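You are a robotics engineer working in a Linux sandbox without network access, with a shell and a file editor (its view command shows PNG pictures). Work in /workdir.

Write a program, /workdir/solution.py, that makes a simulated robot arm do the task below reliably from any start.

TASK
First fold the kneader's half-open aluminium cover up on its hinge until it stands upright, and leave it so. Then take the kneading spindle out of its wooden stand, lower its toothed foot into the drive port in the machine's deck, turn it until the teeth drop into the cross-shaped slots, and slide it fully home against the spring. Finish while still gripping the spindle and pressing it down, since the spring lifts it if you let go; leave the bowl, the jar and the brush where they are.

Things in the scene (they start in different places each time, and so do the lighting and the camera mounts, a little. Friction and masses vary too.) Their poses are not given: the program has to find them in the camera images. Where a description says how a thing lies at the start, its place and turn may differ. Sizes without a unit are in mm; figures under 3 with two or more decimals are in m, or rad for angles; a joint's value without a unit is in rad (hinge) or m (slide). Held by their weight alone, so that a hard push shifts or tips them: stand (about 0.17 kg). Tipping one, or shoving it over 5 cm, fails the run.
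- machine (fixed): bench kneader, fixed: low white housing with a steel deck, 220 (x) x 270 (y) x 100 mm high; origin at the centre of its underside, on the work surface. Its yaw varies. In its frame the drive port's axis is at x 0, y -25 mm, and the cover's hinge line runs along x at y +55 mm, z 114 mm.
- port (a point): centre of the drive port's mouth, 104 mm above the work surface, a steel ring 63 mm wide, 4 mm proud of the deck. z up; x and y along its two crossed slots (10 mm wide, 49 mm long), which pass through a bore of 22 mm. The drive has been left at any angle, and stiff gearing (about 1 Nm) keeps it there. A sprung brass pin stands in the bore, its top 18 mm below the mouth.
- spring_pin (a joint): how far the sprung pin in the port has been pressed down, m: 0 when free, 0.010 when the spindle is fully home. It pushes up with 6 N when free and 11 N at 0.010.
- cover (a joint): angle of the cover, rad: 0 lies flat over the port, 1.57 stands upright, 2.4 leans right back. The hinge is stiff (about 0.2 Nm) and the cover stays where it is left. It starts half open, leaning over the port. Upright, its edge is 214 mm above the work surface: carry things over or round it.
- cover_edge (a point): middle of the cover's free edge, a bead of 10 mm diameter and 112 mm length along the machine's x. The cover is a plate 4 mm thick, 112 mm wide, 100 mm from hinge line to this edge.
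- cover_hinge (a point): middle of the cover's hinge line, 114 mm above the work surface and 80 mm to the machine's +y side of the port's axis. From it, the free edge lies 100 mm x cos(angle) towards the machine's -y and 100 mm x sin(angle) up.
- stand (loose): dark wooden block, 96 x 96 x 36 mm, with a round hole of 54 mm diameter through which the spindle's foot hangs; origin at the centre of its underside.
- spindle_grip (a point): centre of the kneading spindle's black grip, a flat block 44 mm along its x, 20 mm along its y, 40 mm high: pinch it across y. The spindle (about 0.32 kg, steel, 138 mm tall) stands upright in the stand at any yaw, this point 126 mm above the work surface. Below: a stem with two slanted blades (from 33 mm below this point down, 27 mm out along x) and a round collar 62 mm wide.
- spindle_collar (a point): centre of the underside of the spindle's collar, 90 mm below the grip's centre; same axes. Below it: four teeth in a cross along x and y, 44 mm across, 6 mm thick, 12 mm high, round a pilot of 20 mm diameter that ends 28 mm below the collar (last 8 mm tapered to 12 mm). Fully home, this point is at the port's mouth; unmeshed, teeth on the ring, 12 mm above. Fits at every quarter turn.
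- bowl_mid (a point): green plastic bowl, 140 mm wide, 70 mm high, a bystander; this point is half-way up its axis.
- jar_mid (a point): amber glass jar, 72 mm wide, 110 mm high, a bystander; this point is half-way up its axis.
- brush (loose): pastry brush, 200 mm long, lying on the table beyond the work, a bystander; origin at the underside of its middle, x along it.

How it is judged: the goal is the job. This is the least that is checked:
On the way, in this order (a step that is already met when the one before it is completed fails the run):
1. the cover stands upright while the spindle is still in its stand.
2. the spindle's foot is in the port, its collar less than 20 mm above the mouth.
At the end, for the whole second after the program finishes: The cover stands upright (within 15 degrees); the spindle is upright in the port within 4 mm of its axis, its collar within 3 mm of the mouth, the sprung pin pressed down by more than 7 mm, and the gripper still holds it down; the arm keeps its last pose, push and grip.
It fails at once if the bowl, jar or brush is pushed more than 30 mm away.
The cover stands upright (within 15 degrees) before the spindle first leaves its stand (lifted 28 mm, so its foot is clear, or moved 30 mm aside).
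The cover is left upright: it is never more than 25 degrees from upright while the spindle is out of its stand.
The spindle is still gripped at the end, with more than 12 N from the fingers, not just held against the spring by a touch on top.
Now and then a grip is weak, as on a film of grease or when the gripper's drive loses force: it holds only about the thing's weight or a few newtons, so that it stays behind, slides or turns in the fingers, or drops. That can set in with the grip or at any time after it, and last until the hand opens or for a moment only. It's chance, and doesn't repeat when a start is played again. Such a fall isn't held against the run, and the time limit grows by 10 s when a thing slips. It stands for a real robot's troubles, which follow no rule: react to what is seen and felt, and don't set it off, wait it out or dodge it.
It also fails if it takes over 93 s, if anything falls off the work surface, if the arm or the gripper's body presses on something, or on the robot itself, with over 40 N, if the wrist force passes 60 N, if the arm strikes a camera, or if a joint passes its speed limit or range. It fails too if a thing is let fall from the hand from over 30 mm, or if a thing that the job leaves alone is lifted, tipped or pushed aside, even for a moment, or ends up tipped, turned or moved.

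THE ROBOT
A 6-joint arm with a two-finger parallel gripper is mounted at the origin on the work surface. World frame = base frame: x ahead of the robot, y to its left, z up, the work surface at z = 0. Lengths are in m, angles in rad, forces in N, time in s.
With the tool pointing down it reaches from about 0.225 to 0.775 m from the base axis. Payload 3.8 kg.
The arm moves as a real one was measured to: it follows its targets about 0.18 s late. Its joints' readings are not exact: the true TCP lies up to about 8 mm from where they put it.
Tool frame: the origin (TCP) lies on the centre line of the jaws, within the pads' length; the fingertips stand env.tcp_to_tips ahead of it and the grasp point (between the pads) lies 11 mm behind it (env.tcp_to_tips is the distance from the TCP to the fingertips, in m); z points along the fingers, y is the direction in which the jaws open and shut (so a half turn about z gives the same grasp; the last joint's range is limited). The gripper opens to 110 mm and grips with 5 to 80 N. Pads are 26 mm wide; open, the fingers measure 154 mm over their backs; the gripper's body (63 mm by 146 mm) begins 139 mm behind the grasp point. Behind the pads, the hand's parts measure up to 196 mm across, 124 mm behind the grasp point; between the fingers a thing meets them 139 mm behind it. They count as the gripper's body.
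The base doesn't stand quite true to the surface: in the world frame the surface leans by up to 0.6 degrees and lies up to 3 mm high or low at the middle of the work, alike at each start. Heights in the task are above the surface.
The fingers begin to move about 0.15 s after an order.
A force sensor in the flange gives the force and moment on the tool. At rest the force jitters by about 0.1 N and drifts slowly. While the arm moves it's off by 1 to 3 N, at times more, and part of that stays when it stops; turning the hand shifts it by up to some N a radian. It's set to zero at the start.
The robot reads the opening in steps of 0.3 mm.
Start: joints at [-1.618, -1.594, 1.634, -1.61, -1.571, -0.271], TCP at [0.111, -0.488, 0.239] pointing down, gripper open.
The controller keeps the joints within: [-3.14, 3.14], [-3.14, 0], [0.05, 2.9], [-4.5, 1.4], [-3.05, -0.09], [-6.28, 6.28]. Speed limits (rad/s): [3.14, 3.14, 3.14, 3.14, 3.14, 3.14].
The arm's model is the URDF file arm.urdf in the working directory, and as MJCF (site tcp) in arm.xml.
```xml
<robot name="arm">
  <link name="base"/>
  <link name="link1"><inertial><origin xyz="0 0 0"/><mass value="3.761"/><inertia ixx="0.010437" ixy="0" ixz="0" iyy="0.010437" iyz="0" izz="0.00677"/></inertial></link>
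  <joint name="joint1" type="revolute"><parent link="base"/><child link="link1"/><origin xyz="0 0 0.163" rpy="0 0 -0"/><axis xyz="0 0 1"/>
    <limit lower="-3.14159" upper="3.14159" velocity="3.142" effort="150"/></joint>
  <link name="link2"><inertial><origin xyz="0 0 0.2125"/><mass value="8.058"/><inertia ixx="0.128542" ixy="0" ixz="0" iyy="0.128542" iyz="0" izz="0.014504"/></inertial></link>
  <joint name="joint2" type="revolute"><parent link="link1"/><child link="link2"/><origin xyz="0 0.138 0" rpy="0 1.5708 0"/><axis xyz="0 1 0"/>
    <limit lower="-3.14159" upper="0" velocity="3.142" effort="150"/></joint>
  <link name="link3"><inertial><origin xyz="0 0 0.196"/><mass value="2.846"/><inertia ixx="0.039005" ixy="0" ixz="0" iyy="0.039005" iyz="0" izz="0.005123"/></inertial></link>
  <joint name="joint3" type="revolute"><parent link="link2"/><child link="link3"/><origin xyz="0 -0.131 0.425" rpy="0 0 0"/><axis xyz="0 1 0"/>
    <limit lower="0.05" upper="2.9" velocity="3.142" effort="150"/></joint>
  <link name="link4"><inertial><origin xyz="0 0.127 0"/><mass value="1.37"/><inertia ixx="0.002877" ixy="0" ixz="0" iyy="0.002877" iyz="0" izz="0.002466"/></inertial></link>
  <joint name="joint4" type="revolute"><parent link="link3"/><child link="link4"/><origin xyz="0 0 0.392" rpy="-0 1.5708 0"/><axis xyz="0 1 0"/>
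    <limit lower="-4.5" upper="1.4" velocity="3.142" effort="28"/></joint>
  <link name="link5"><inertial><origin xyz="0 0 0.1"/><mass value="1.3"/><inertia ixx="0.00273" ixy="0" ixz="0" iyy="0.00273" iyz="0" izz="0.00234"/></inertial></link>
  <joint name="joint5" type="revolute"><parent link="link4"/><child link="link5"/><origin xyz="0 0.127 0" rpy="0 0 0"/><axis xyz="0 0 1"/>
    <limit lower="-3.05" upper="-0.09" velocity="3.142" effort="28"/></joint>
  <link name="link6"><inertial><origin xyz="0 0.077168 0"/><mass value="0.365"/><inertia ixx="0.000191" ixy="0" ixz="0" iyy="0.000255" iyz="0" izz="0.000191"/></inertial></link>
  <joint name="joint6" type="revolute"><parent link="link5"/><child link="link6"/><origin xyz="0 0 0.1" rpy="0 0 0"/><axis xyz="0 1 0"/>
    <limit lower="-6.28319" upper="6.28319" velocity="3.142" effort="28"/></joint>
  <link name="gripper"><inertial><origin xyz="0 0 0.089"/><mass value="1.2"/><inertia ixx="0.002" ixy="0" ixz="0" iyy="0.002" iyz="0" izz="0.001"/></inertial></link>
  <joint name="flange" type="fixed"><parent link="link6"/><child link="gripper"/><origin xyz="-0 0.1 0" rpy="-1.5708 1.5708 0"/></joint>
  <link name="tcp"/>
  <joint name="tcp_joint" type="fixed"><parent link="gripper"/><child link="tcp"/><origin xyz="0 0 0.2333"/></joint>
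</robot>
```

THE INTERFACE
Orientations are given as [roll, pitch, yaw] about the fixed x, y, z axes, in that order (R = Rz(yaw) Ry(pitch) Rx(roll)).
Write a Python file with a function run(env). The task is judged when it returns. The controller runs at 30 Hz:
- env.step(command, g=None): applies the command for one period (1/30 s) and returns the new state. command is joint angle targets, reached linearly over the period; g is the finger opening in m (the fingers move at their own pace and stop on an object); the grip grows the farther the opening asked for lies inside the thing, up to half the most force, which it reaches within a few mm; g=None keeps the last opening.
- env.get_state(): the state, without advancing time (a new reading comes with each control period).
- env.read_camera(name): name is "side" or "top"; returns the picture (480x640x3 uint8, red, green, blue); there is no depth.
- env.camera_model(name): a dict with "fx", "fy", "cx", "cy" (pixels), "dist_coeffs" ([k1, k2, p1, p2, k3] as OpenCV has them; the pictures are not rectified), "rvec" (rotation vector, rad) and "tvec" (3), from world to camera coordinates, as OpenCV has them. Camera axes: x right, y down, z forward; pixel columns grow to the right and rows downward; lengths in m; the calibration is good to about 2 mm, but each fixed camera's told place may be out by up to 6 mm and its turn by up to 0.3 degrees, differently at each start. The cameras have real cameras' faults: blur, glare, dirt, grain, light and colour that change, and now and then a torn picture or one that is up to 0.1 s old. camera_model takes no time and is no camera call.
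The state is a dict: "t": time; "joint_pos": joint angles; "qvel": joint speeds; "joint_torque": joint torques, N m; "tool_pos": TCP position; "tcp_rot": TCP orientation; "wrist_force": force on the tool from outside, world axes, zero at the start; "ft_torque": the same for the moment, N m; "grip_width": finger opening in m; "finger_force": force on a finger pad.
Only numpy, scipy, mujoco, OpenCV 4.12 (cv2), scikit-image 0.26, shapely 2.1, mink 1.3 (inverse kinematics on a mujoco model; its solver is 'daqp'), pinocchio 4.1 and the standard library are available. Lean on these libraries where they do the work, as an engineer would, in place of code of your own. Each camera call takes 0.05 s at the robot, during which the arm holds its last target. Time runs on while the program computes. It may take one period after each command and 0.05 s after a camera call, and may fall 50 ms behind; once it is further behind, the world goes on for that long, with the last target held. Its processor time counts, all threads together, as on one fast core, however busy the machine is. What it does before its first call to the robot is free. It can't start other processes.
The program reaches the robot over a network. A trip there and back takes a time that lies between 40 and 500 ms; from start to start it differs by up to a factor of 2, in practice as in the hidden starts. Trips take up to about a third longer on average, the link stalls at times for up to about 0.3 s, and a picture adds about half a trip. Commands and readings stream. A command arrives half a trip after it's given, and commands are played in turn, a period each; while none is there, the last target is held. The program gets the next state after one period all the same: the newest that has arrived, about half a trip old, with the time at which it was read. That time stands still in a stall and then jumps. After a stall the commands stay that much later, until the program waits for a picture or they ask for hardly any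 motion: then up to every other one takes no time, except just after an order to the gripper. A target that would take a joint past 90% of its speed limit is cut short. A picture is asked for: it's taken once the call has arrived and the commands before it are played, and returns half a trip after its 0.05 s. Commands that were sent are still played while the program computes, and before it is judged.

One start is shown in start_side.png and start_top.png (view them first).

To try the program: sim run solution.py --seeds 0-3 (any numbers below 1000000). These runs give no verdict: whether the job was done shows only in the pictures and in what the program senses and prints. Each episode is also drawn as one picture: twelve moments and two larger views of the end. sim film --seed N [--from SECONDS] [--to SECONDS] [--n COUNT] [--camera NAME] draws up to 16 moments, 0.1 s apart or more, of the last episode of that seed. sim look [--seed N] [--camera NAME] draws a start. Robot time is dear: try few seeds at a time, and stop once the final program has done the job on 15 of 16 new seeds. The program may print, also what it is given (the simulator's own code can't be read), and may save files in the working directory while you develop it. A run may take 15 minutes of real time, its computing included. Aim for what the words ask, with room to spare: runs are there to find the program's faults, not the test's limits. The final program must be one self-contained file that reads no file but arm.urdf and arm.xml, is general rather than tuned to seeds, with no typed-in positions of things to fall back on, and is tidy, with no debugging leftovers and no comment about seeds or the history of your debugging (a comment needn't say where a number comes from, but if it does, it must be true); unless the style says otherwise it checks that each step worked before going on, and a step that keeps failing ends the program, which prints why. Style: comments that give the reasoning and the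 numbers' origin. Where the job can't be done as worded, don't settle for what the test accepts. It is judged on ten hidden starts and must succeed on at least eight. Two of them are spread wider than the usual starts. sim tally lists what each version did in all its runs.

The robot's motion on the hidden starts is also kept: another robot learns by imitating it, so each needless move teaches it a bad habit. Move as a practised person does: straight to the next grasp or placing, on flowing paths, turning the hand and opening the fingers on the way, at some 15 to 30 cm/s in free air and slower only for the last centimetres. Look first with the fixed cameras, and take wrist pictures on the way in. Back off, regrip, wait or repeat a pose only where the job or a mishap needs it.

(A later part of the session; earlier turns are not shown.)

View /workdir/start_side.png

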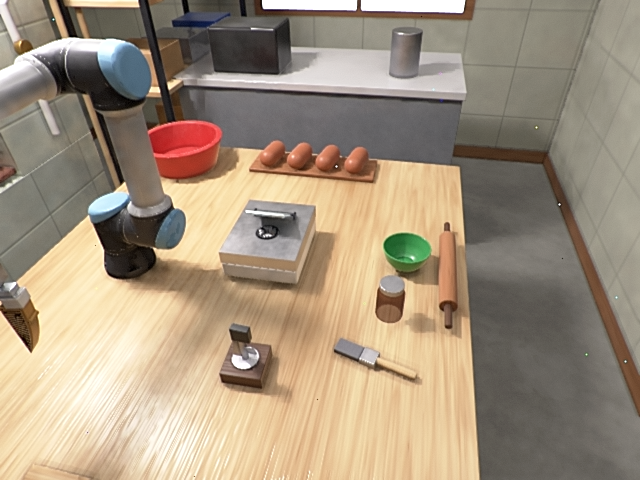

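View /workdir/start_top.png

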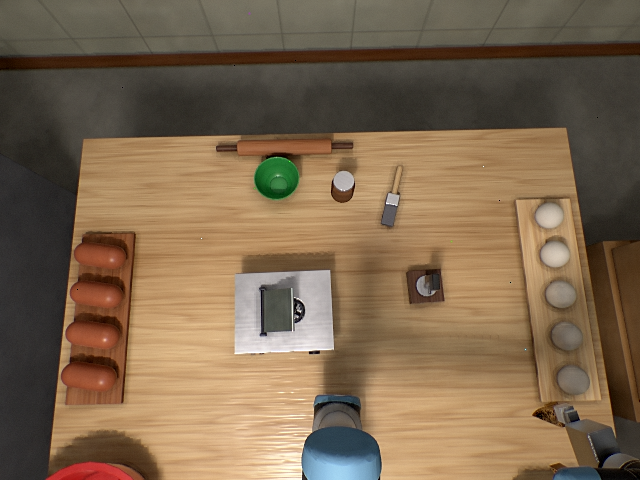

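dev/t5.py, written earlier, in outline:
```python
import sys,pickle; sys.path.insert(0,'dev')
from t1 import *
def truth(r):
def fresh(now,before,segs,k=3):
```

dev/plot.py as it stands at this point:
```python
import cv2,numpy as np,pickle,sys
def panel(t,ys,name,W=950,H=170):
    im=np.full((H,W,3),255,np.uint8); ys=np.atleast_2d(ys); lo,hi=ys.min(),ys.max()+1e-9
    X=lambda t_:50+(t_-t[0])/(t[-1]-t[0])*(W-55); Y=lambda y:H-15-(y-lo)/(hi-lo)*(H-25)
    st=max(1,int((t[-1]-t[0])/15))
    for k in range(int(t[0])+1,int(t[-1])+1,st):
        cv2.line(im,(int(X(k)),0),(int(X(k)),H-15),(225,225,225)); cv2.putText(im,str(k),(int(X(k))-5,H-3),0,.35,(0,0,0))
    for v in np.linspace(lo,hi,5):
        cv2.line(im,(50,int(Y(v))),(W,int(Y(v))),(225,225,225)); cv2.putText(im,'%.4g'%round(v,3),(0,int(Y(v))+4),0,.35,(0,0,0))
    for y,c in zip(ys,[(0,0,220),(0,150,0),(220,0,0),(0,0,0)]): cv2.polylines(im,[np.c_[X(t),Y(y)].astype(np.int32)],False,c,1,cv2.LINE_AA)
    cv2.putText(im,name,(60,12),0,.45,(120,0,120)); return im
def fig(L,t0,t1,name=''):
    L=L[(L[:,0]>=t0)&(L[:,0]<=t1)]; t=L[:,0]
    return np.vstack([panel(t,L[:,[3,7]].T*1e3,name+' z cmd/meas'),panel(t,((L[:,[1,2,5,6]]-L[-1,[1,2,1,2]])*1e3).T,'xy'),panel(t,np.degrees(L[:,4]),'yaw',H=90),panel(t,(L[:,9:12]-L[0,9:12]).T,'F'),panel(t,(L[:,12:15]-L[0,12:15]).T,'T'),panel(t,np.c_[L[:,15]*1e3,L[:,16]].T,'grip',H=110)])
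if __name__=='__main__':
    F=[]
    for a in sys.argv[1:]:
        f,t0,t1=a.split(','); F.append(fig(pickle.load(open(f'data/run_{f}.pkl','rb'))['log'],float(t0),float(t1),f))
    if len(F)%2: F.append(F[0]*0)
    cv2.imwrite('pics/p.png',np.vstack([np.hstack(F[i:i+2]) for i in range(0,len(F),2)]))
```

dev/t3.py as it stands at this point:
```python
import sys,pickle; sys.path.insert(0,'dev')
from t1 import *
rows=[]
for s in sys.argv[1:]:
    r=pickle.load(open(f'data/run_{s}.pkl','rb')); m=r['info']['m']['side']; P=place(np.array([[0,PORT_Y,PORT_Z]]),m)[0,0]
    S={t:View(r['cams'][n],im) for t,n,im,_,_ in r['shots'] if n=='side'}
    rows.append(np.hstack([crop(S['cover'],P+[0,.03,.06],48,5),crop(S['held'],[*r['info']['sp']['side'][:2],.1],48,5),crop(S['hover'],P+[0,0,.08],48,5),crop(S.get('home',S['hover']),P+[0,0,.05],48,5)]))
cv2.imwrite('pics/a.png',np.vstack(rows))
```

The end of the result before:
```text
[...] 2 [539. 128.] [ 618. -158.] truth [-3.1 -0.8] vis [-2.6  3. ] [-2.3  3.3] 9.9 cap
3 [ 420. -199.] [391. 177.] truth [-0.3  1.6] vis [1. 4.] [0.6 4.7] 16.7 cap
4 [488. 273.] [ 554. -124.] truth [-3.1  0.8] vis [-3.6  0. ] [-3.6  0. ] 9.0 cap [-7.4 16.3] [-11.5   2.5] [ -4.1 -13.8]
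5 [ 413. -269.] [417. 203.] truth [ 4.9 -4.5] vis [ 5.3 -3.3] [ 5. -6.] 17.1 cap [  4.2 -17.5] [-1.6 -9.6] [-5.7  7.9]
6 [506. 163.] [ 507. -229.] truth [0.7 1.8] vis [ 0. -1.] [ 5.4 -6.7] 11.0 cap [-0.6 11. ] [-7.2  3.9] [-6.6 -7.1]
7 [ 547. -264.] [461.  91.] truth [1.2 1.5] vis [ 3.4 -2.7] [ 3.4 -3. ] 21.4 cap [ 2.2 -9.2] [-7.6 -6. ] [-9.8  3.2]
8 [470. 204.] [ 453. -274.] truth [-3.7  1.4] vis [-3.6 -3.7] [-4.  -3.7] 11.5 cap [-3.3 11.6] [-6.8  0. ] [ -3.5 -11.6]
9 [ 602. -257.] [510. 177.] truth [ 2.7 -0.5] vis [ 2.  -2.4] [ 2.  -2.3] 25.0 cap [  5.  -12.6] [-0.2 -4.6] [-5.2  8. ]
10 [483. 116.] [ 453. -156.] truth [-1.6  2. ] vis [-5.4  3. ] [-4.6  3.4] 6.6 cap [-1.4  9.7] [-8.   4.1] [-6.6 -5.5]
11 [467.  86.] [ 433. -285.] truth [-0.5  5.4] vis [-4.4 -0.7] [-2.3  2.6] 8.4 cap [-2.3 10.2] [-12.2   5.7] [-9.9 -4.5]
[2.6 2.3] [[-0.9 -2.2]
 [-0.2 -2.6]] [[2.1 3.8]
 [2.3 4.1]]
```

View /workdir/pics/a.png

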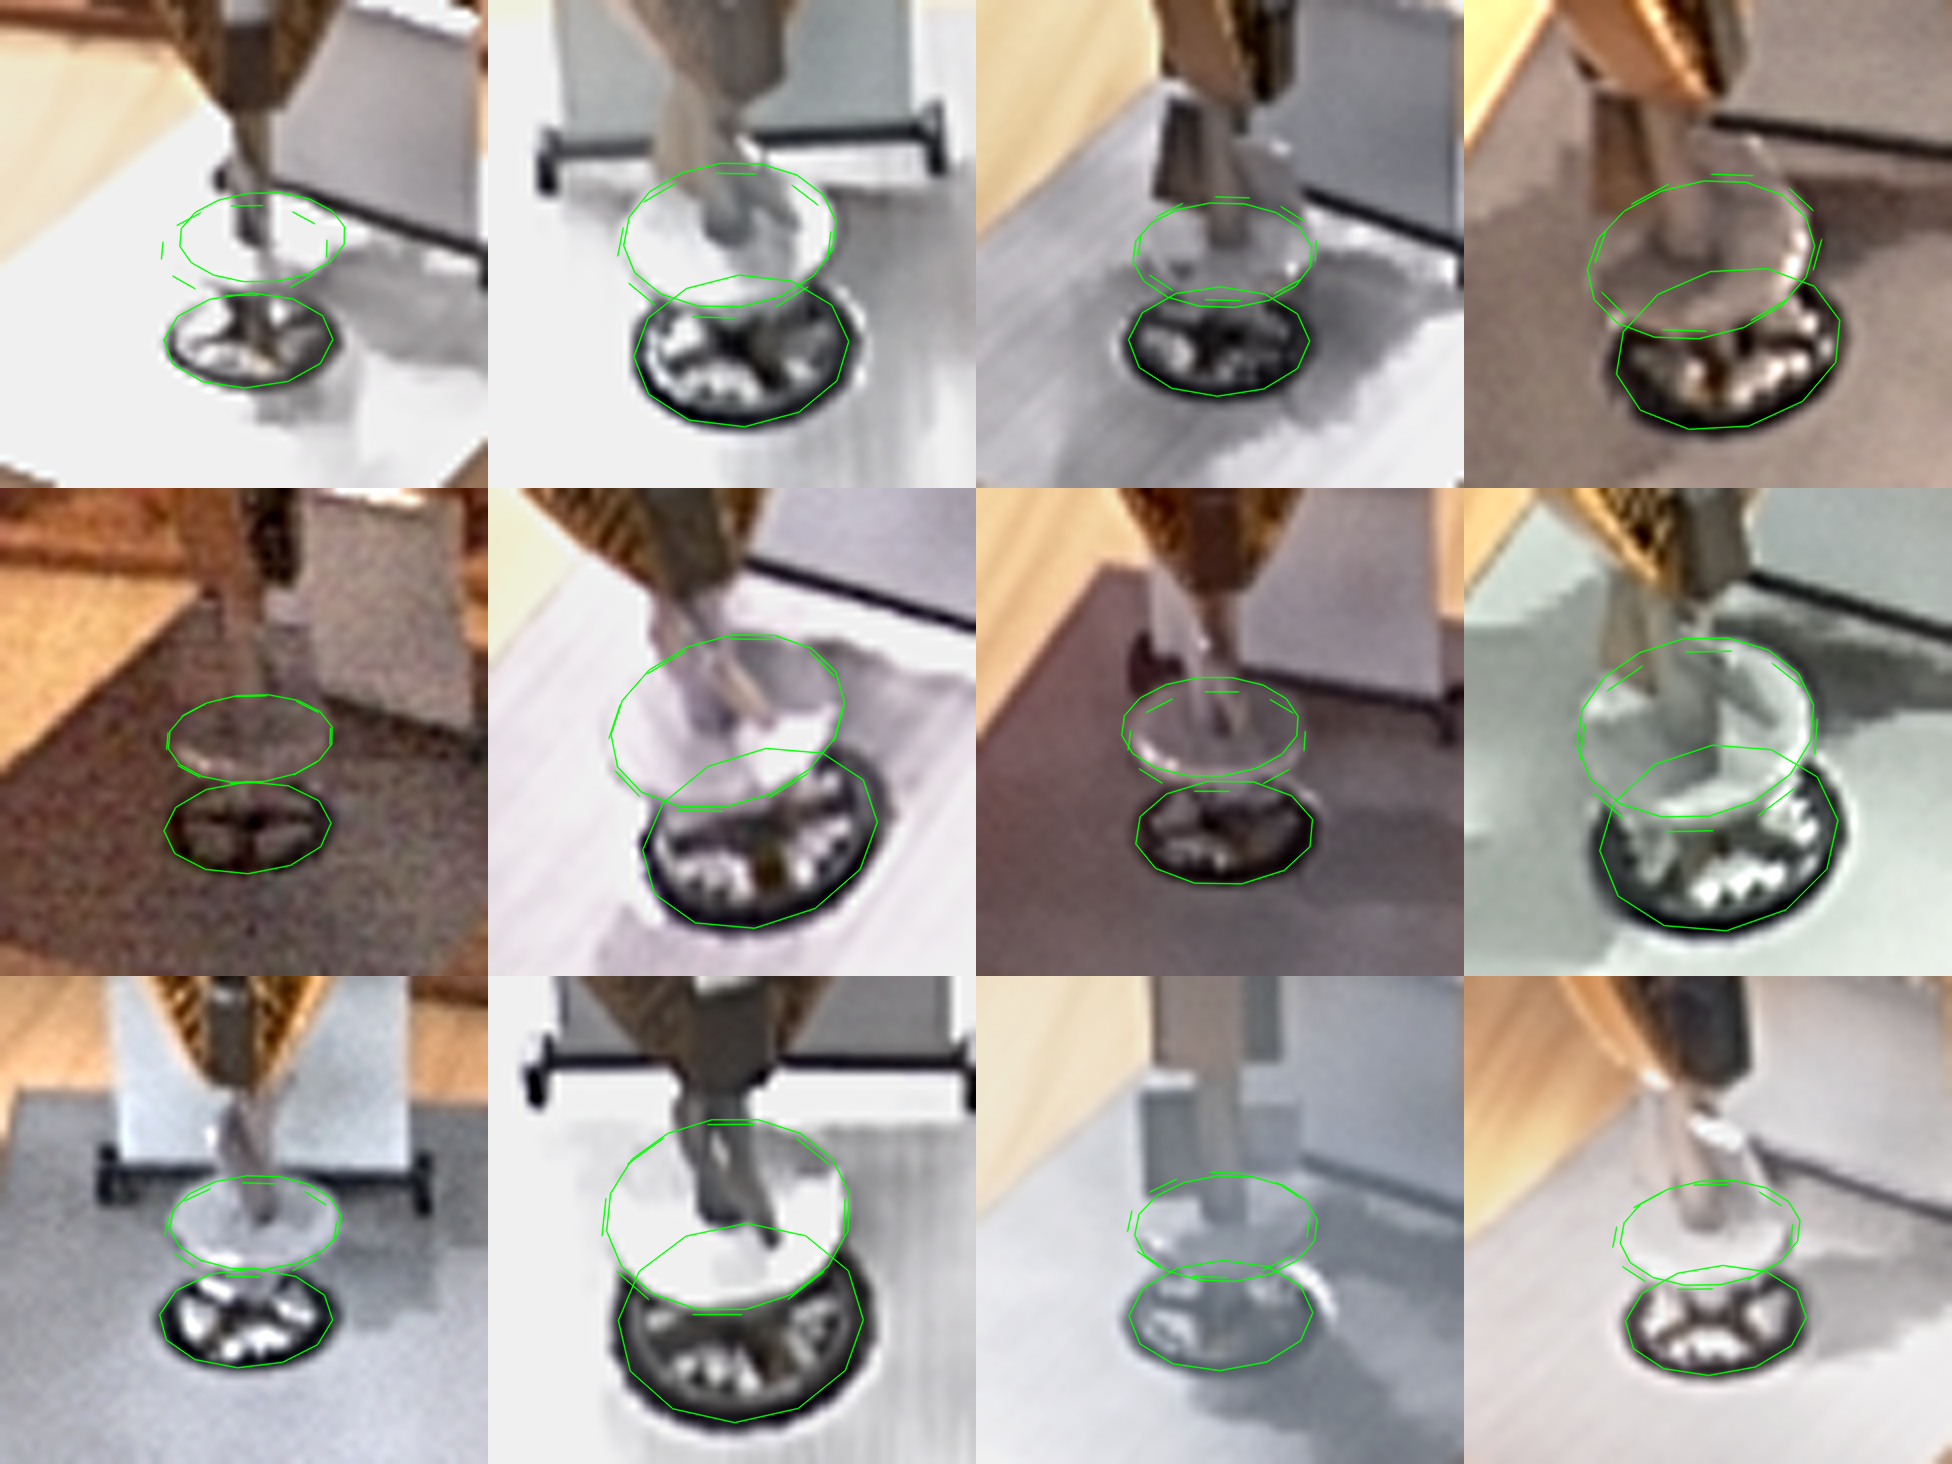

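```bash
cd /workdir; cat > dev/t6.py <<'E'
import sys,pickle; sys.path.insert(0,'dev')
from t5 import *
def basis(p):
    R=np.hypot(*p); u=p/R
    return np.c_[np.array([-u[1],u[0]])*R,u]   # turn (rad), radial (m)
for w in ([0,0],[.25,.1],[.4,.2],[.6,.3]):
  w=np.array(w);A=[];b=[];kind=[]
  for s in range(12):
    r=pickle.load(open(f'data/run_{s}.pkl','rb')); I=r['info']
    fu=lambda d:d['top']+w*(d['side']-d['top'])
    S=fu({n:I['sp'][n][:2] for n in I['sp']}); P=fu({n:place(np.array([[0,PORT_Y,0]]),I['m'][n])[0,0,:2] for n in I['m']})
    g=I['grasp']; j=np.array([np.sin(g[3]),-np.cos(g[3])])
    A.append(j@basis(S)); b.append(j@(S+I['shift']-g[:2])); kind.append(0)
    d=(P-S-I['shift'])-(I['hover'][:2]+truth(r)-g[:2])
    A+=list(basis(P)-basis(S)); b+=list(d); kind+=[1,2]
  A,b,kind=map(np.array,(A,b,kind))
  for sel in (kind==0,kind>0,kind>=0):
    x=np.linalg.lstsq(A[sel],b[sel],rcond=None)[0]; e=(b-A@x)*1e3
    print(w,x*1e3,np.array([np.sqrt((e[kind==k]**2).mean()) for k in range(3)]))
  print(e.reshape(-1,3).T)
for s in range(12):
    r=pickle.load(open(f'data/run_{s}.pkl','rb')); I=r['info']
    print(s,'%.1f'%(I['h0']*1e3),'%.0f'%((I['M'][1]-I['S'][1])*1e3),'%.0f'%((I['M'][0]-I['S'][0])*1e3),'slot',np.degrees(np.angle(I['waves'])/4),'mesh %.1f'%((np.degrees(r['log'][-1,4]-I['slot'])+45)%90-45),'turn %.0f'%np.degrees(r['log'][-1,4]-I['grasp'][3]))
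E
python dev/t6.py
```

```text
[0 0] [-8.6 -1.9] [2.6 2.  1.8]
[0 0] [-5.7 -2. ] [2.7 1.6 1.9]
[0 0] [-6.8 -2.1] [2.6 1.7 1.8]
[[ 0.4  3.  -1.6 -4.3 -0.8  2.4 -0.5 -1.8 -2.9  4.6  3.3  0.6]
 [-2.6 -0.2  1.5  3.1  0.6 -1.5 -2.9  1.4  0.9  0.5  0.1 -1.4]
 [ 1.   1.   1.1 -3.4  0.2  2.1 -0.4 -2.4  0.7 -0.5 -0.7 -3.8]]
[0.2 0.1] [-8.  -2.4] [2.1 1.8 1.7]
[0.2 0.1] [-6.  -2.3] [2.2 1.5 1.7]
[0.2 0.1] [-6.8 -2.5] [2.1 1.6 1.7]
[[ 0.5  3.  -0.6 -3.5 -1.1  1.9  0.1 -1.7 -2.8  2.9  3.1  0.3]
 [-3.  -0.4  1.5  2.5  0.5 -1.  -1.8  1.2  1.7  0.6  0.2 -1.6]
 [ 0.5  0.4  0.8 -3.3  0.1  1.6 -0.8 -2.6  0.3 -0.8 -0.7 -3.5]]
[0.4 0.2] [-7.7 -2.8] [1.9 1.7 1.6]
[0.4 0.2] [-6.1 -2.6] [1.9 1.5 1.7]
[0.4 0.2] [-6.8 -2.8] [1.9 1.5 1.7]
[[ 0.7  2.6  0.2 -3.  -1.4  1.6  0.6 -1.5 -2.6  1.9  3.  -0.1]
 [-3.3 -0.5  1.5  2.1  0.4 -0.6 -1.2  1.1  2.2  0.7  0.2 -1.7]
 [-0.  -0.3  0.4 -3.1 -0.   1.1 -1.2 -2.7 -0.1 -1.2 -0.8 -3.4]]
[0.6 0.3] [-7.3 -3.2] [1.7 1.7 1.7]
[0.6 0.3] [-6.4 -3. ] [1.7 1.6 1.7]
[0.6 0.3] [-6.8 -3.2] [1.7 1.6 1.7]
[[ 0.8  2.4  1.1 -2.3 -1.7  1.2  1.1 -1.3 -2.4  0.5  2.8 -0.4]
 [-3.6 -0.6  1.5  1.6  0.3 -0.2 -0.3  0.9  2.8  0.8  0.2 -1.8]
 [-0.5 -0.9  0.1 -2.9 -0.2  0.6 -1.6 -2.8 -0.5 -1.5 -0.8 -3.2]]
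0 11.6 421 -68 slot [30.5 31.8] mesh 2.7 turn 45
1 12.1 -369 105 slot [43.1 41.5] mesh -4.8 turn -18
2 11.6 285 -79 slot [-0.6 -1.3] mesh 3.0 turn 28
3 12.8 -377 30 slot [14.6 13. ] mesh -1.0 turn 31
4 11.7 397 -66 slot [8.9 7.1] mesh -0.2 turn 34
5 27.0 -472 -4 slot [30.9 31.6] mesh -16.2 turn -31
6 11.4 392 -0 slot [35.8 34.8] mesh 5.2 turn 38
7 12.5 -355 86 slot [-15.8 -15.3] mesh 2.1 turn 30
8 11.1 478 17 slot [-14.2 -14.4] mesh -4.5 turn -36
9 12.5 -434 92 slot [40.6 40.5] mesh 0.5 turn 14
10 11.5 272 31 slot [6.6 6.4] mesh -1.4 turn -35
11 11.2 370 34 slot [-37.8 -37.4] mesh -4.0 turn -42
```

```bash
cd /workdir; cat > dev/t7.py <<'E'
import sys,pickle; sys.path.insert(0,'dev')
from t5 import *
from plot import panel
ang=np.arange(.1,2.4,.01)
def cs(view,pose):
    n=len(ang)
    def at(x, r): return np.c_[np.full(n, x), HINGE_Y - r * np.cos(ang), HINGE_Z + r * np.sin(ang)]
    h=COVER_HALF
    bead=place(np.array([(at(x,.1),at(x+h,.1)) for x in (-h,0)]).transpose(2,0,1,3),pose)[0]
    flanks=place(np.array([(at(x,r),at(x,r+.045)) for x in (-h,h) for r in (.01,.055)]).transpose(2,0,1,3),pose)[0]
    return ridge(view,bead,2.5).sum(-1), view.edges(flanks,6).sum(-1)
R=[]
sets=[]
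for f in ('0.60586','0.60316','0.60202'):
    r=pickle.load(open(f'data/old/run_{f}.pkl','rb')); sets.append((r['m'],{n:View(r['cams'][n],r['shots'][3][1][n]) for n in ('top','side')}))
for s in range(4,12):
    r=pickle.load(open(f'data/run_{s}.pkl','rb')); sets.append((r['info']['m'],{n:View(r['cams'][n],im) for t,n,im,_,_ in r['shots'] if t=='held'}))
for m,V in sets:
    c={n:cs(V[n],m[n]) for n in V}; tot=sum(b+.5*f for b,f in c.values())
    print(['%.2f'%ang[x.argmax()] for x in (c['top'][0],c['side'][0],c['side'][1],tot)],'%.0f %.0f'%(tot.max(),tot[abs(ang-1.57)>.25].max()))
    R.append(np.hstack([crop(V[n],[*m[n][:2],.15],53,2,[place(bead(ang[tot.argmax()]),m[n])]) for n in ('top','side')]+[panel(ang*10,[c['top'][0],c['top'][1],c['side'][0],c['side'][1]],'',500,214)]))
R.append(R[0]*0)
cv2.imwrite('pics/a.png',np.vstack([np.hstack(R[i:i+2]) for i in range(0,12,2)]))
E
python dev/t7.py
```

View /workdir/pics/a.png

```text
['1.49', '1.55', '2.12', '1.50'] 25 7
['1.65', '1.60', '2.37', '1.63'] 24 20
['1.55', '0.69', '0.92', '1.55'] 26 13
['1.48', '1.54', '2.06', '1.49'] 35 14
['1.53', '1.60', '1.52', '1.54'] 22 14
['1.50', '1.58', '1.53', '1.51'] 26 14
['1.50', '1.53', '1.46', '1.51'] 38 23
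['1.45', '1.50', '1.58', '1.47'] 45 16
['1.56', '1.57', '1.73', '1.56'] 49 18
['1.52', '1.61', '1.58', '1.54'] 23 16
['1.49', '1.54', '1.53', '1.50'] 31 9
```

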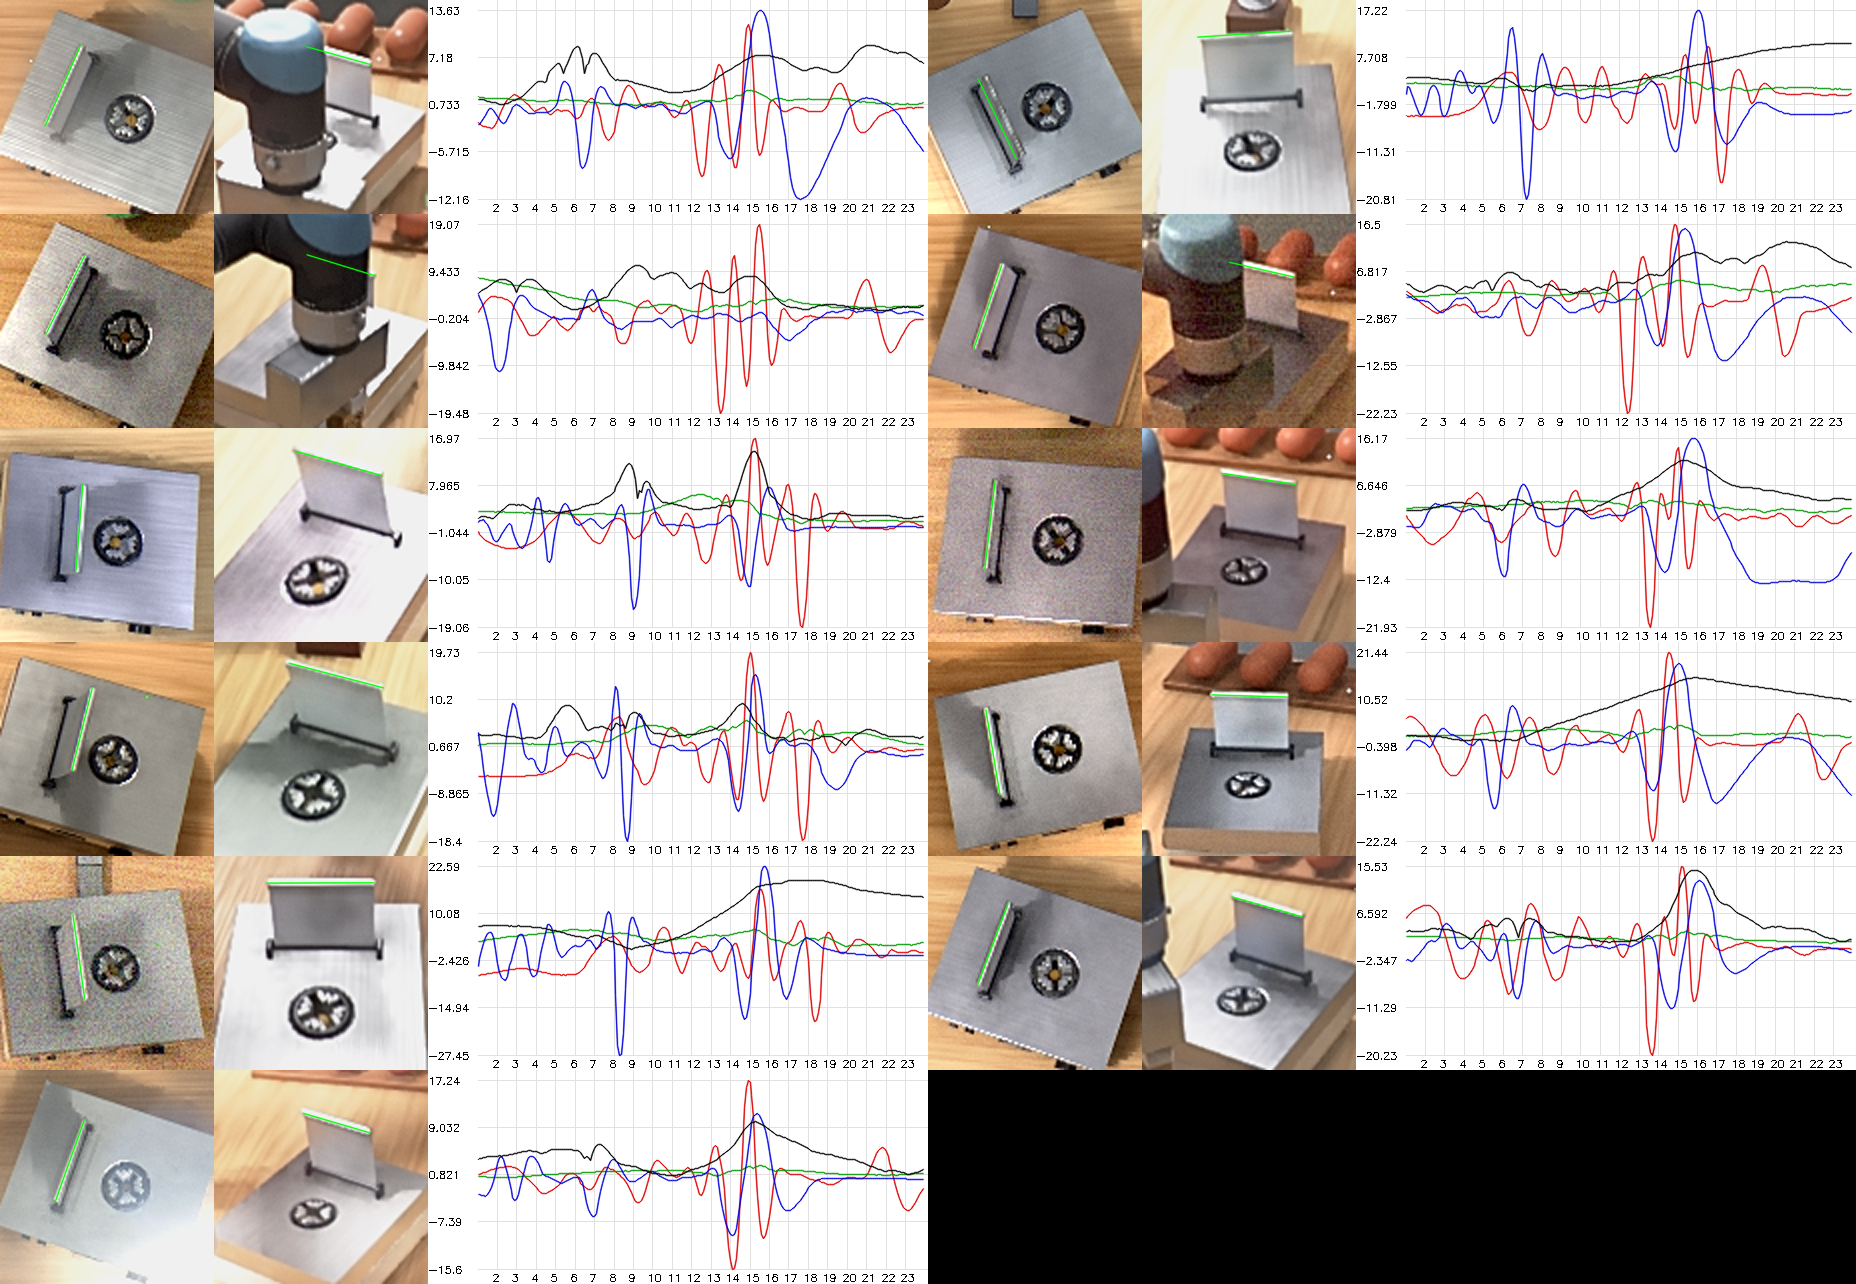

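```bash
cd /workdir; cat > dev/t8.py <<'E'
import sys,pickle; sys.path.insert(0,'dev')
from t5 import *
from plot import panel
H=np.arange(-.004,.044,.001)
def ch(view,pose):
    P=place(np.array([[0,PORT_Y,PORT_Z]]),pose)[0,0]
    a0=np.arctan2(*(view.eye-P)[1::-1]); a=a0+np.linspace(-1,1,9)
    arc=chain(P+COLLAR_R*np.c_[np.cos(a),np.sin(a),0*a])
    return view.edges(arc+H[:,None,None,None]*[0,0,1],3,np.full(3,1/3)).sum(-1)
R=[]
for s in range(12):
    r=pickle.load(open(f'data/run_{s}.pkl','rb')); I=r['info']; L=r['log']
    for t,n,im,_,_ in r['shots']:
        if n=='side' and t in('home','miss','hover'):
            v=View(r['cams'][n],im); c=ch(v,I['m']['side']); print(s,t,'%.0f %.1f'%(H[c.argmax()]*1e3,c.max()),end=' | ')
    e=L[-15:]; Rr=np.hypot(*e[-1,1:3]); k0=np.where(np.all(L[:,5:8]==I['hover'],1))[0][0]
    fz=L[-1,11]-L[k0-3:k0+1,11].mean(); K=fz/(L[-1,7]-L[-8,3]); print('R %.2f K %.1f KR2 %.0f'%(Rr,K/1e3,K*Rr**2))
    S={t:View(r['cams'][n],im) for t,n,im,_,_ in r['shots'] if n=='side'}
    j=np.array([np.sin(I['grasp'][3]),-np.cos(I['grasp'][3]),0]); d=np.arange(-.012,.012,.00025)
    p0=maximise(lambda p: collar_score(S['start'],p), I['sp']['side'],(.002,.002,0),(5,5,1),4)[0]
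    print('    shift',j[:2]@I['shift']*1e3,d[collar_score(S['held'],p0+d[:,None]*j).argmax()]*1e3,(p0-I['sp']['side'])*1e3)
    if ('held','top') in [(t,n) for t,n,*_ in r['shots']]:
        v=[View(r['cams'][n],im) for t,n,im,_,_ in r['shots'] if (t,n)==('held','top')][0]
        w=slot_wave(v,I['m']['top']); print('    slot',np.degrees(np.angle([w,*I['waves']])/4),np.abs([w,*I['waves']])*100)
        for rr in (.0315,.033,.0345):
            p,sc=maximise(lambda p:v.edges(place(circle(rr,.102,12,PORT_Y),p),3,np.full(3,-1/3)).sum(-1),I['m']['top'],(.004,.004,0),(9,9,1)); print('    ring',(p-I['m']['top'])[:2]*1e3,'%.1f'%sc,end='')
        print()
E
python dev/t8.py
```

```text
0 hover 4 6.1 | 0 home 6 9.2 | R 0.56 K 14.8 KR2 4611
    shift -2.5431470238603127 -2.499999999999992 [-0.3 -0.5  0. ]
1 hover 4 11.1 | 1 home 5 14.2 | R 0.56 K 13.6 KR2 4217
    shift -1.332093133183895 -1.2499999999999907 [ 0.  -0.7  0. ]
2 hover 4 7.3 | 2 home 3 8.8 | R 0.54 K 14.4 KR2 4225
    shift -4.675940695082815 -4.749999999999994 [ 0.8 -0.5  0. ]
3 hover 4 10.8 | 3 home 3 12.3 | R 0.48 K 16.9 KR2 3847
    shift -7.0330376029239 -7.2499999999999964 [0.  0.2 0. ]
4 hover 6 5.8 | 4 home 4 7.3 | R 0.54 K 15.1 KR2 4443
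    shift -5.857319589222292 -7.2499999999999964 [0.2 1.2 0. ]
    slot [7.8 8.9 7.1] [3.4 3.8 3.6]
    ring [ 0.8 -1.7] 24.1    ring [ 0.8 -1.5] 36.5    ring [ 0.7 -1.7] 41.3
5 hover 5 11.2 | 5 miss 35 12.5 | 5 home 15 14.0 | R 0.51 K 17.5 KR2 4511
    shift -2.1575485284751954 -2.2499999999999916 [0.  0.4 0. ]
    slot [31.4 30.9 31.6] [2.9 6.8 7.6]
    ring [-2.  -1.4] 22.9    ring [-2.2 -1.5] 33.3    ring [-2.3 -1.4] 37.9
6 hover 6 7.6 | 6 home 4 8.7 | R 0.53 K 15.0 KR2 4151
    shift -3.648300149880795 -2.749999999999992 [-0.8  0.3  0. ]
    slot [35.6 35.8 34.8] [6.3 5.  4.4]
    ring [1. 0.] 30.0    ring [1. 0.] 39.9    ring [0.8 0. ] 43.4
7 hover 3 13.2 | 7 home 4 16.1 | R 0.62 K 13.0 KR2 4940
    shift -5.637888842931704 -6.999999999999996 [0.8 0.2 0. ]
    slot [-15.7 -15.8 -15.3] [ 5.2  6.  10.1]
    ring [-1.7  1.6] 23.3    ring [-1.5  1.8] 35.9    ring [-1.  2.] 41.2
8 hover 4 7.5 | 8 home 5 8.7 | R 0.51 K 15.0 KR2 3891
    shift -7.158731987870069 -6.499999999999996 [-0.8  0.2  0. ]
    slot [-14.4 -14.2 -14.4] [7.5 3.8 4.2]
    ring [ 1.3 -0.4] 31.5    ring [ 1.  -0.8] 38.9    ring [ 1.  -0.8] 41.0
9 hover 43 15.0 | R 0.67 K 11.7 KR2 5261
    shift -1.4138049578226266 -1.2499999999999907 [-0.2  0.4  0. ]
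    slot [40.4 40.6 40.5] [4.2 8.5 8.8]
    ring [-1.5  1.5] 23.8    ring [-1.3  1.2] 34.4    ring [-1.5  1. ] 39.0
10 hover 3 4.1 | 10 home 4 5.2 | R 0.49 K 15.0 KR2 3552
    shift 3.689538131767944 4.250000000000014 [ 0.  -0.7  0. ]
    slot [7.1 6.6 6.4] [5.9 2.2 3.6]
    ring [0.5 0.2] 20.6    ring [0.3 0. ] 32.3    ring [-0.2 -0.2] 37.3
11 hover 4 8.3 | 11 home 4 10.3 | R 0.46 K 17.0 KR2 3659
    shift -1.4593888412326832 -1.9999999999999913 [-0.7  0.5  0. ]
    slot [-38.2 -37.8 -37.4] [2.9 5.3 6.1]
    ring [1.7 1. ] 15.4    ring [0.8 0.3] 21.1    ring [-0.3  0.2] 23.8
```

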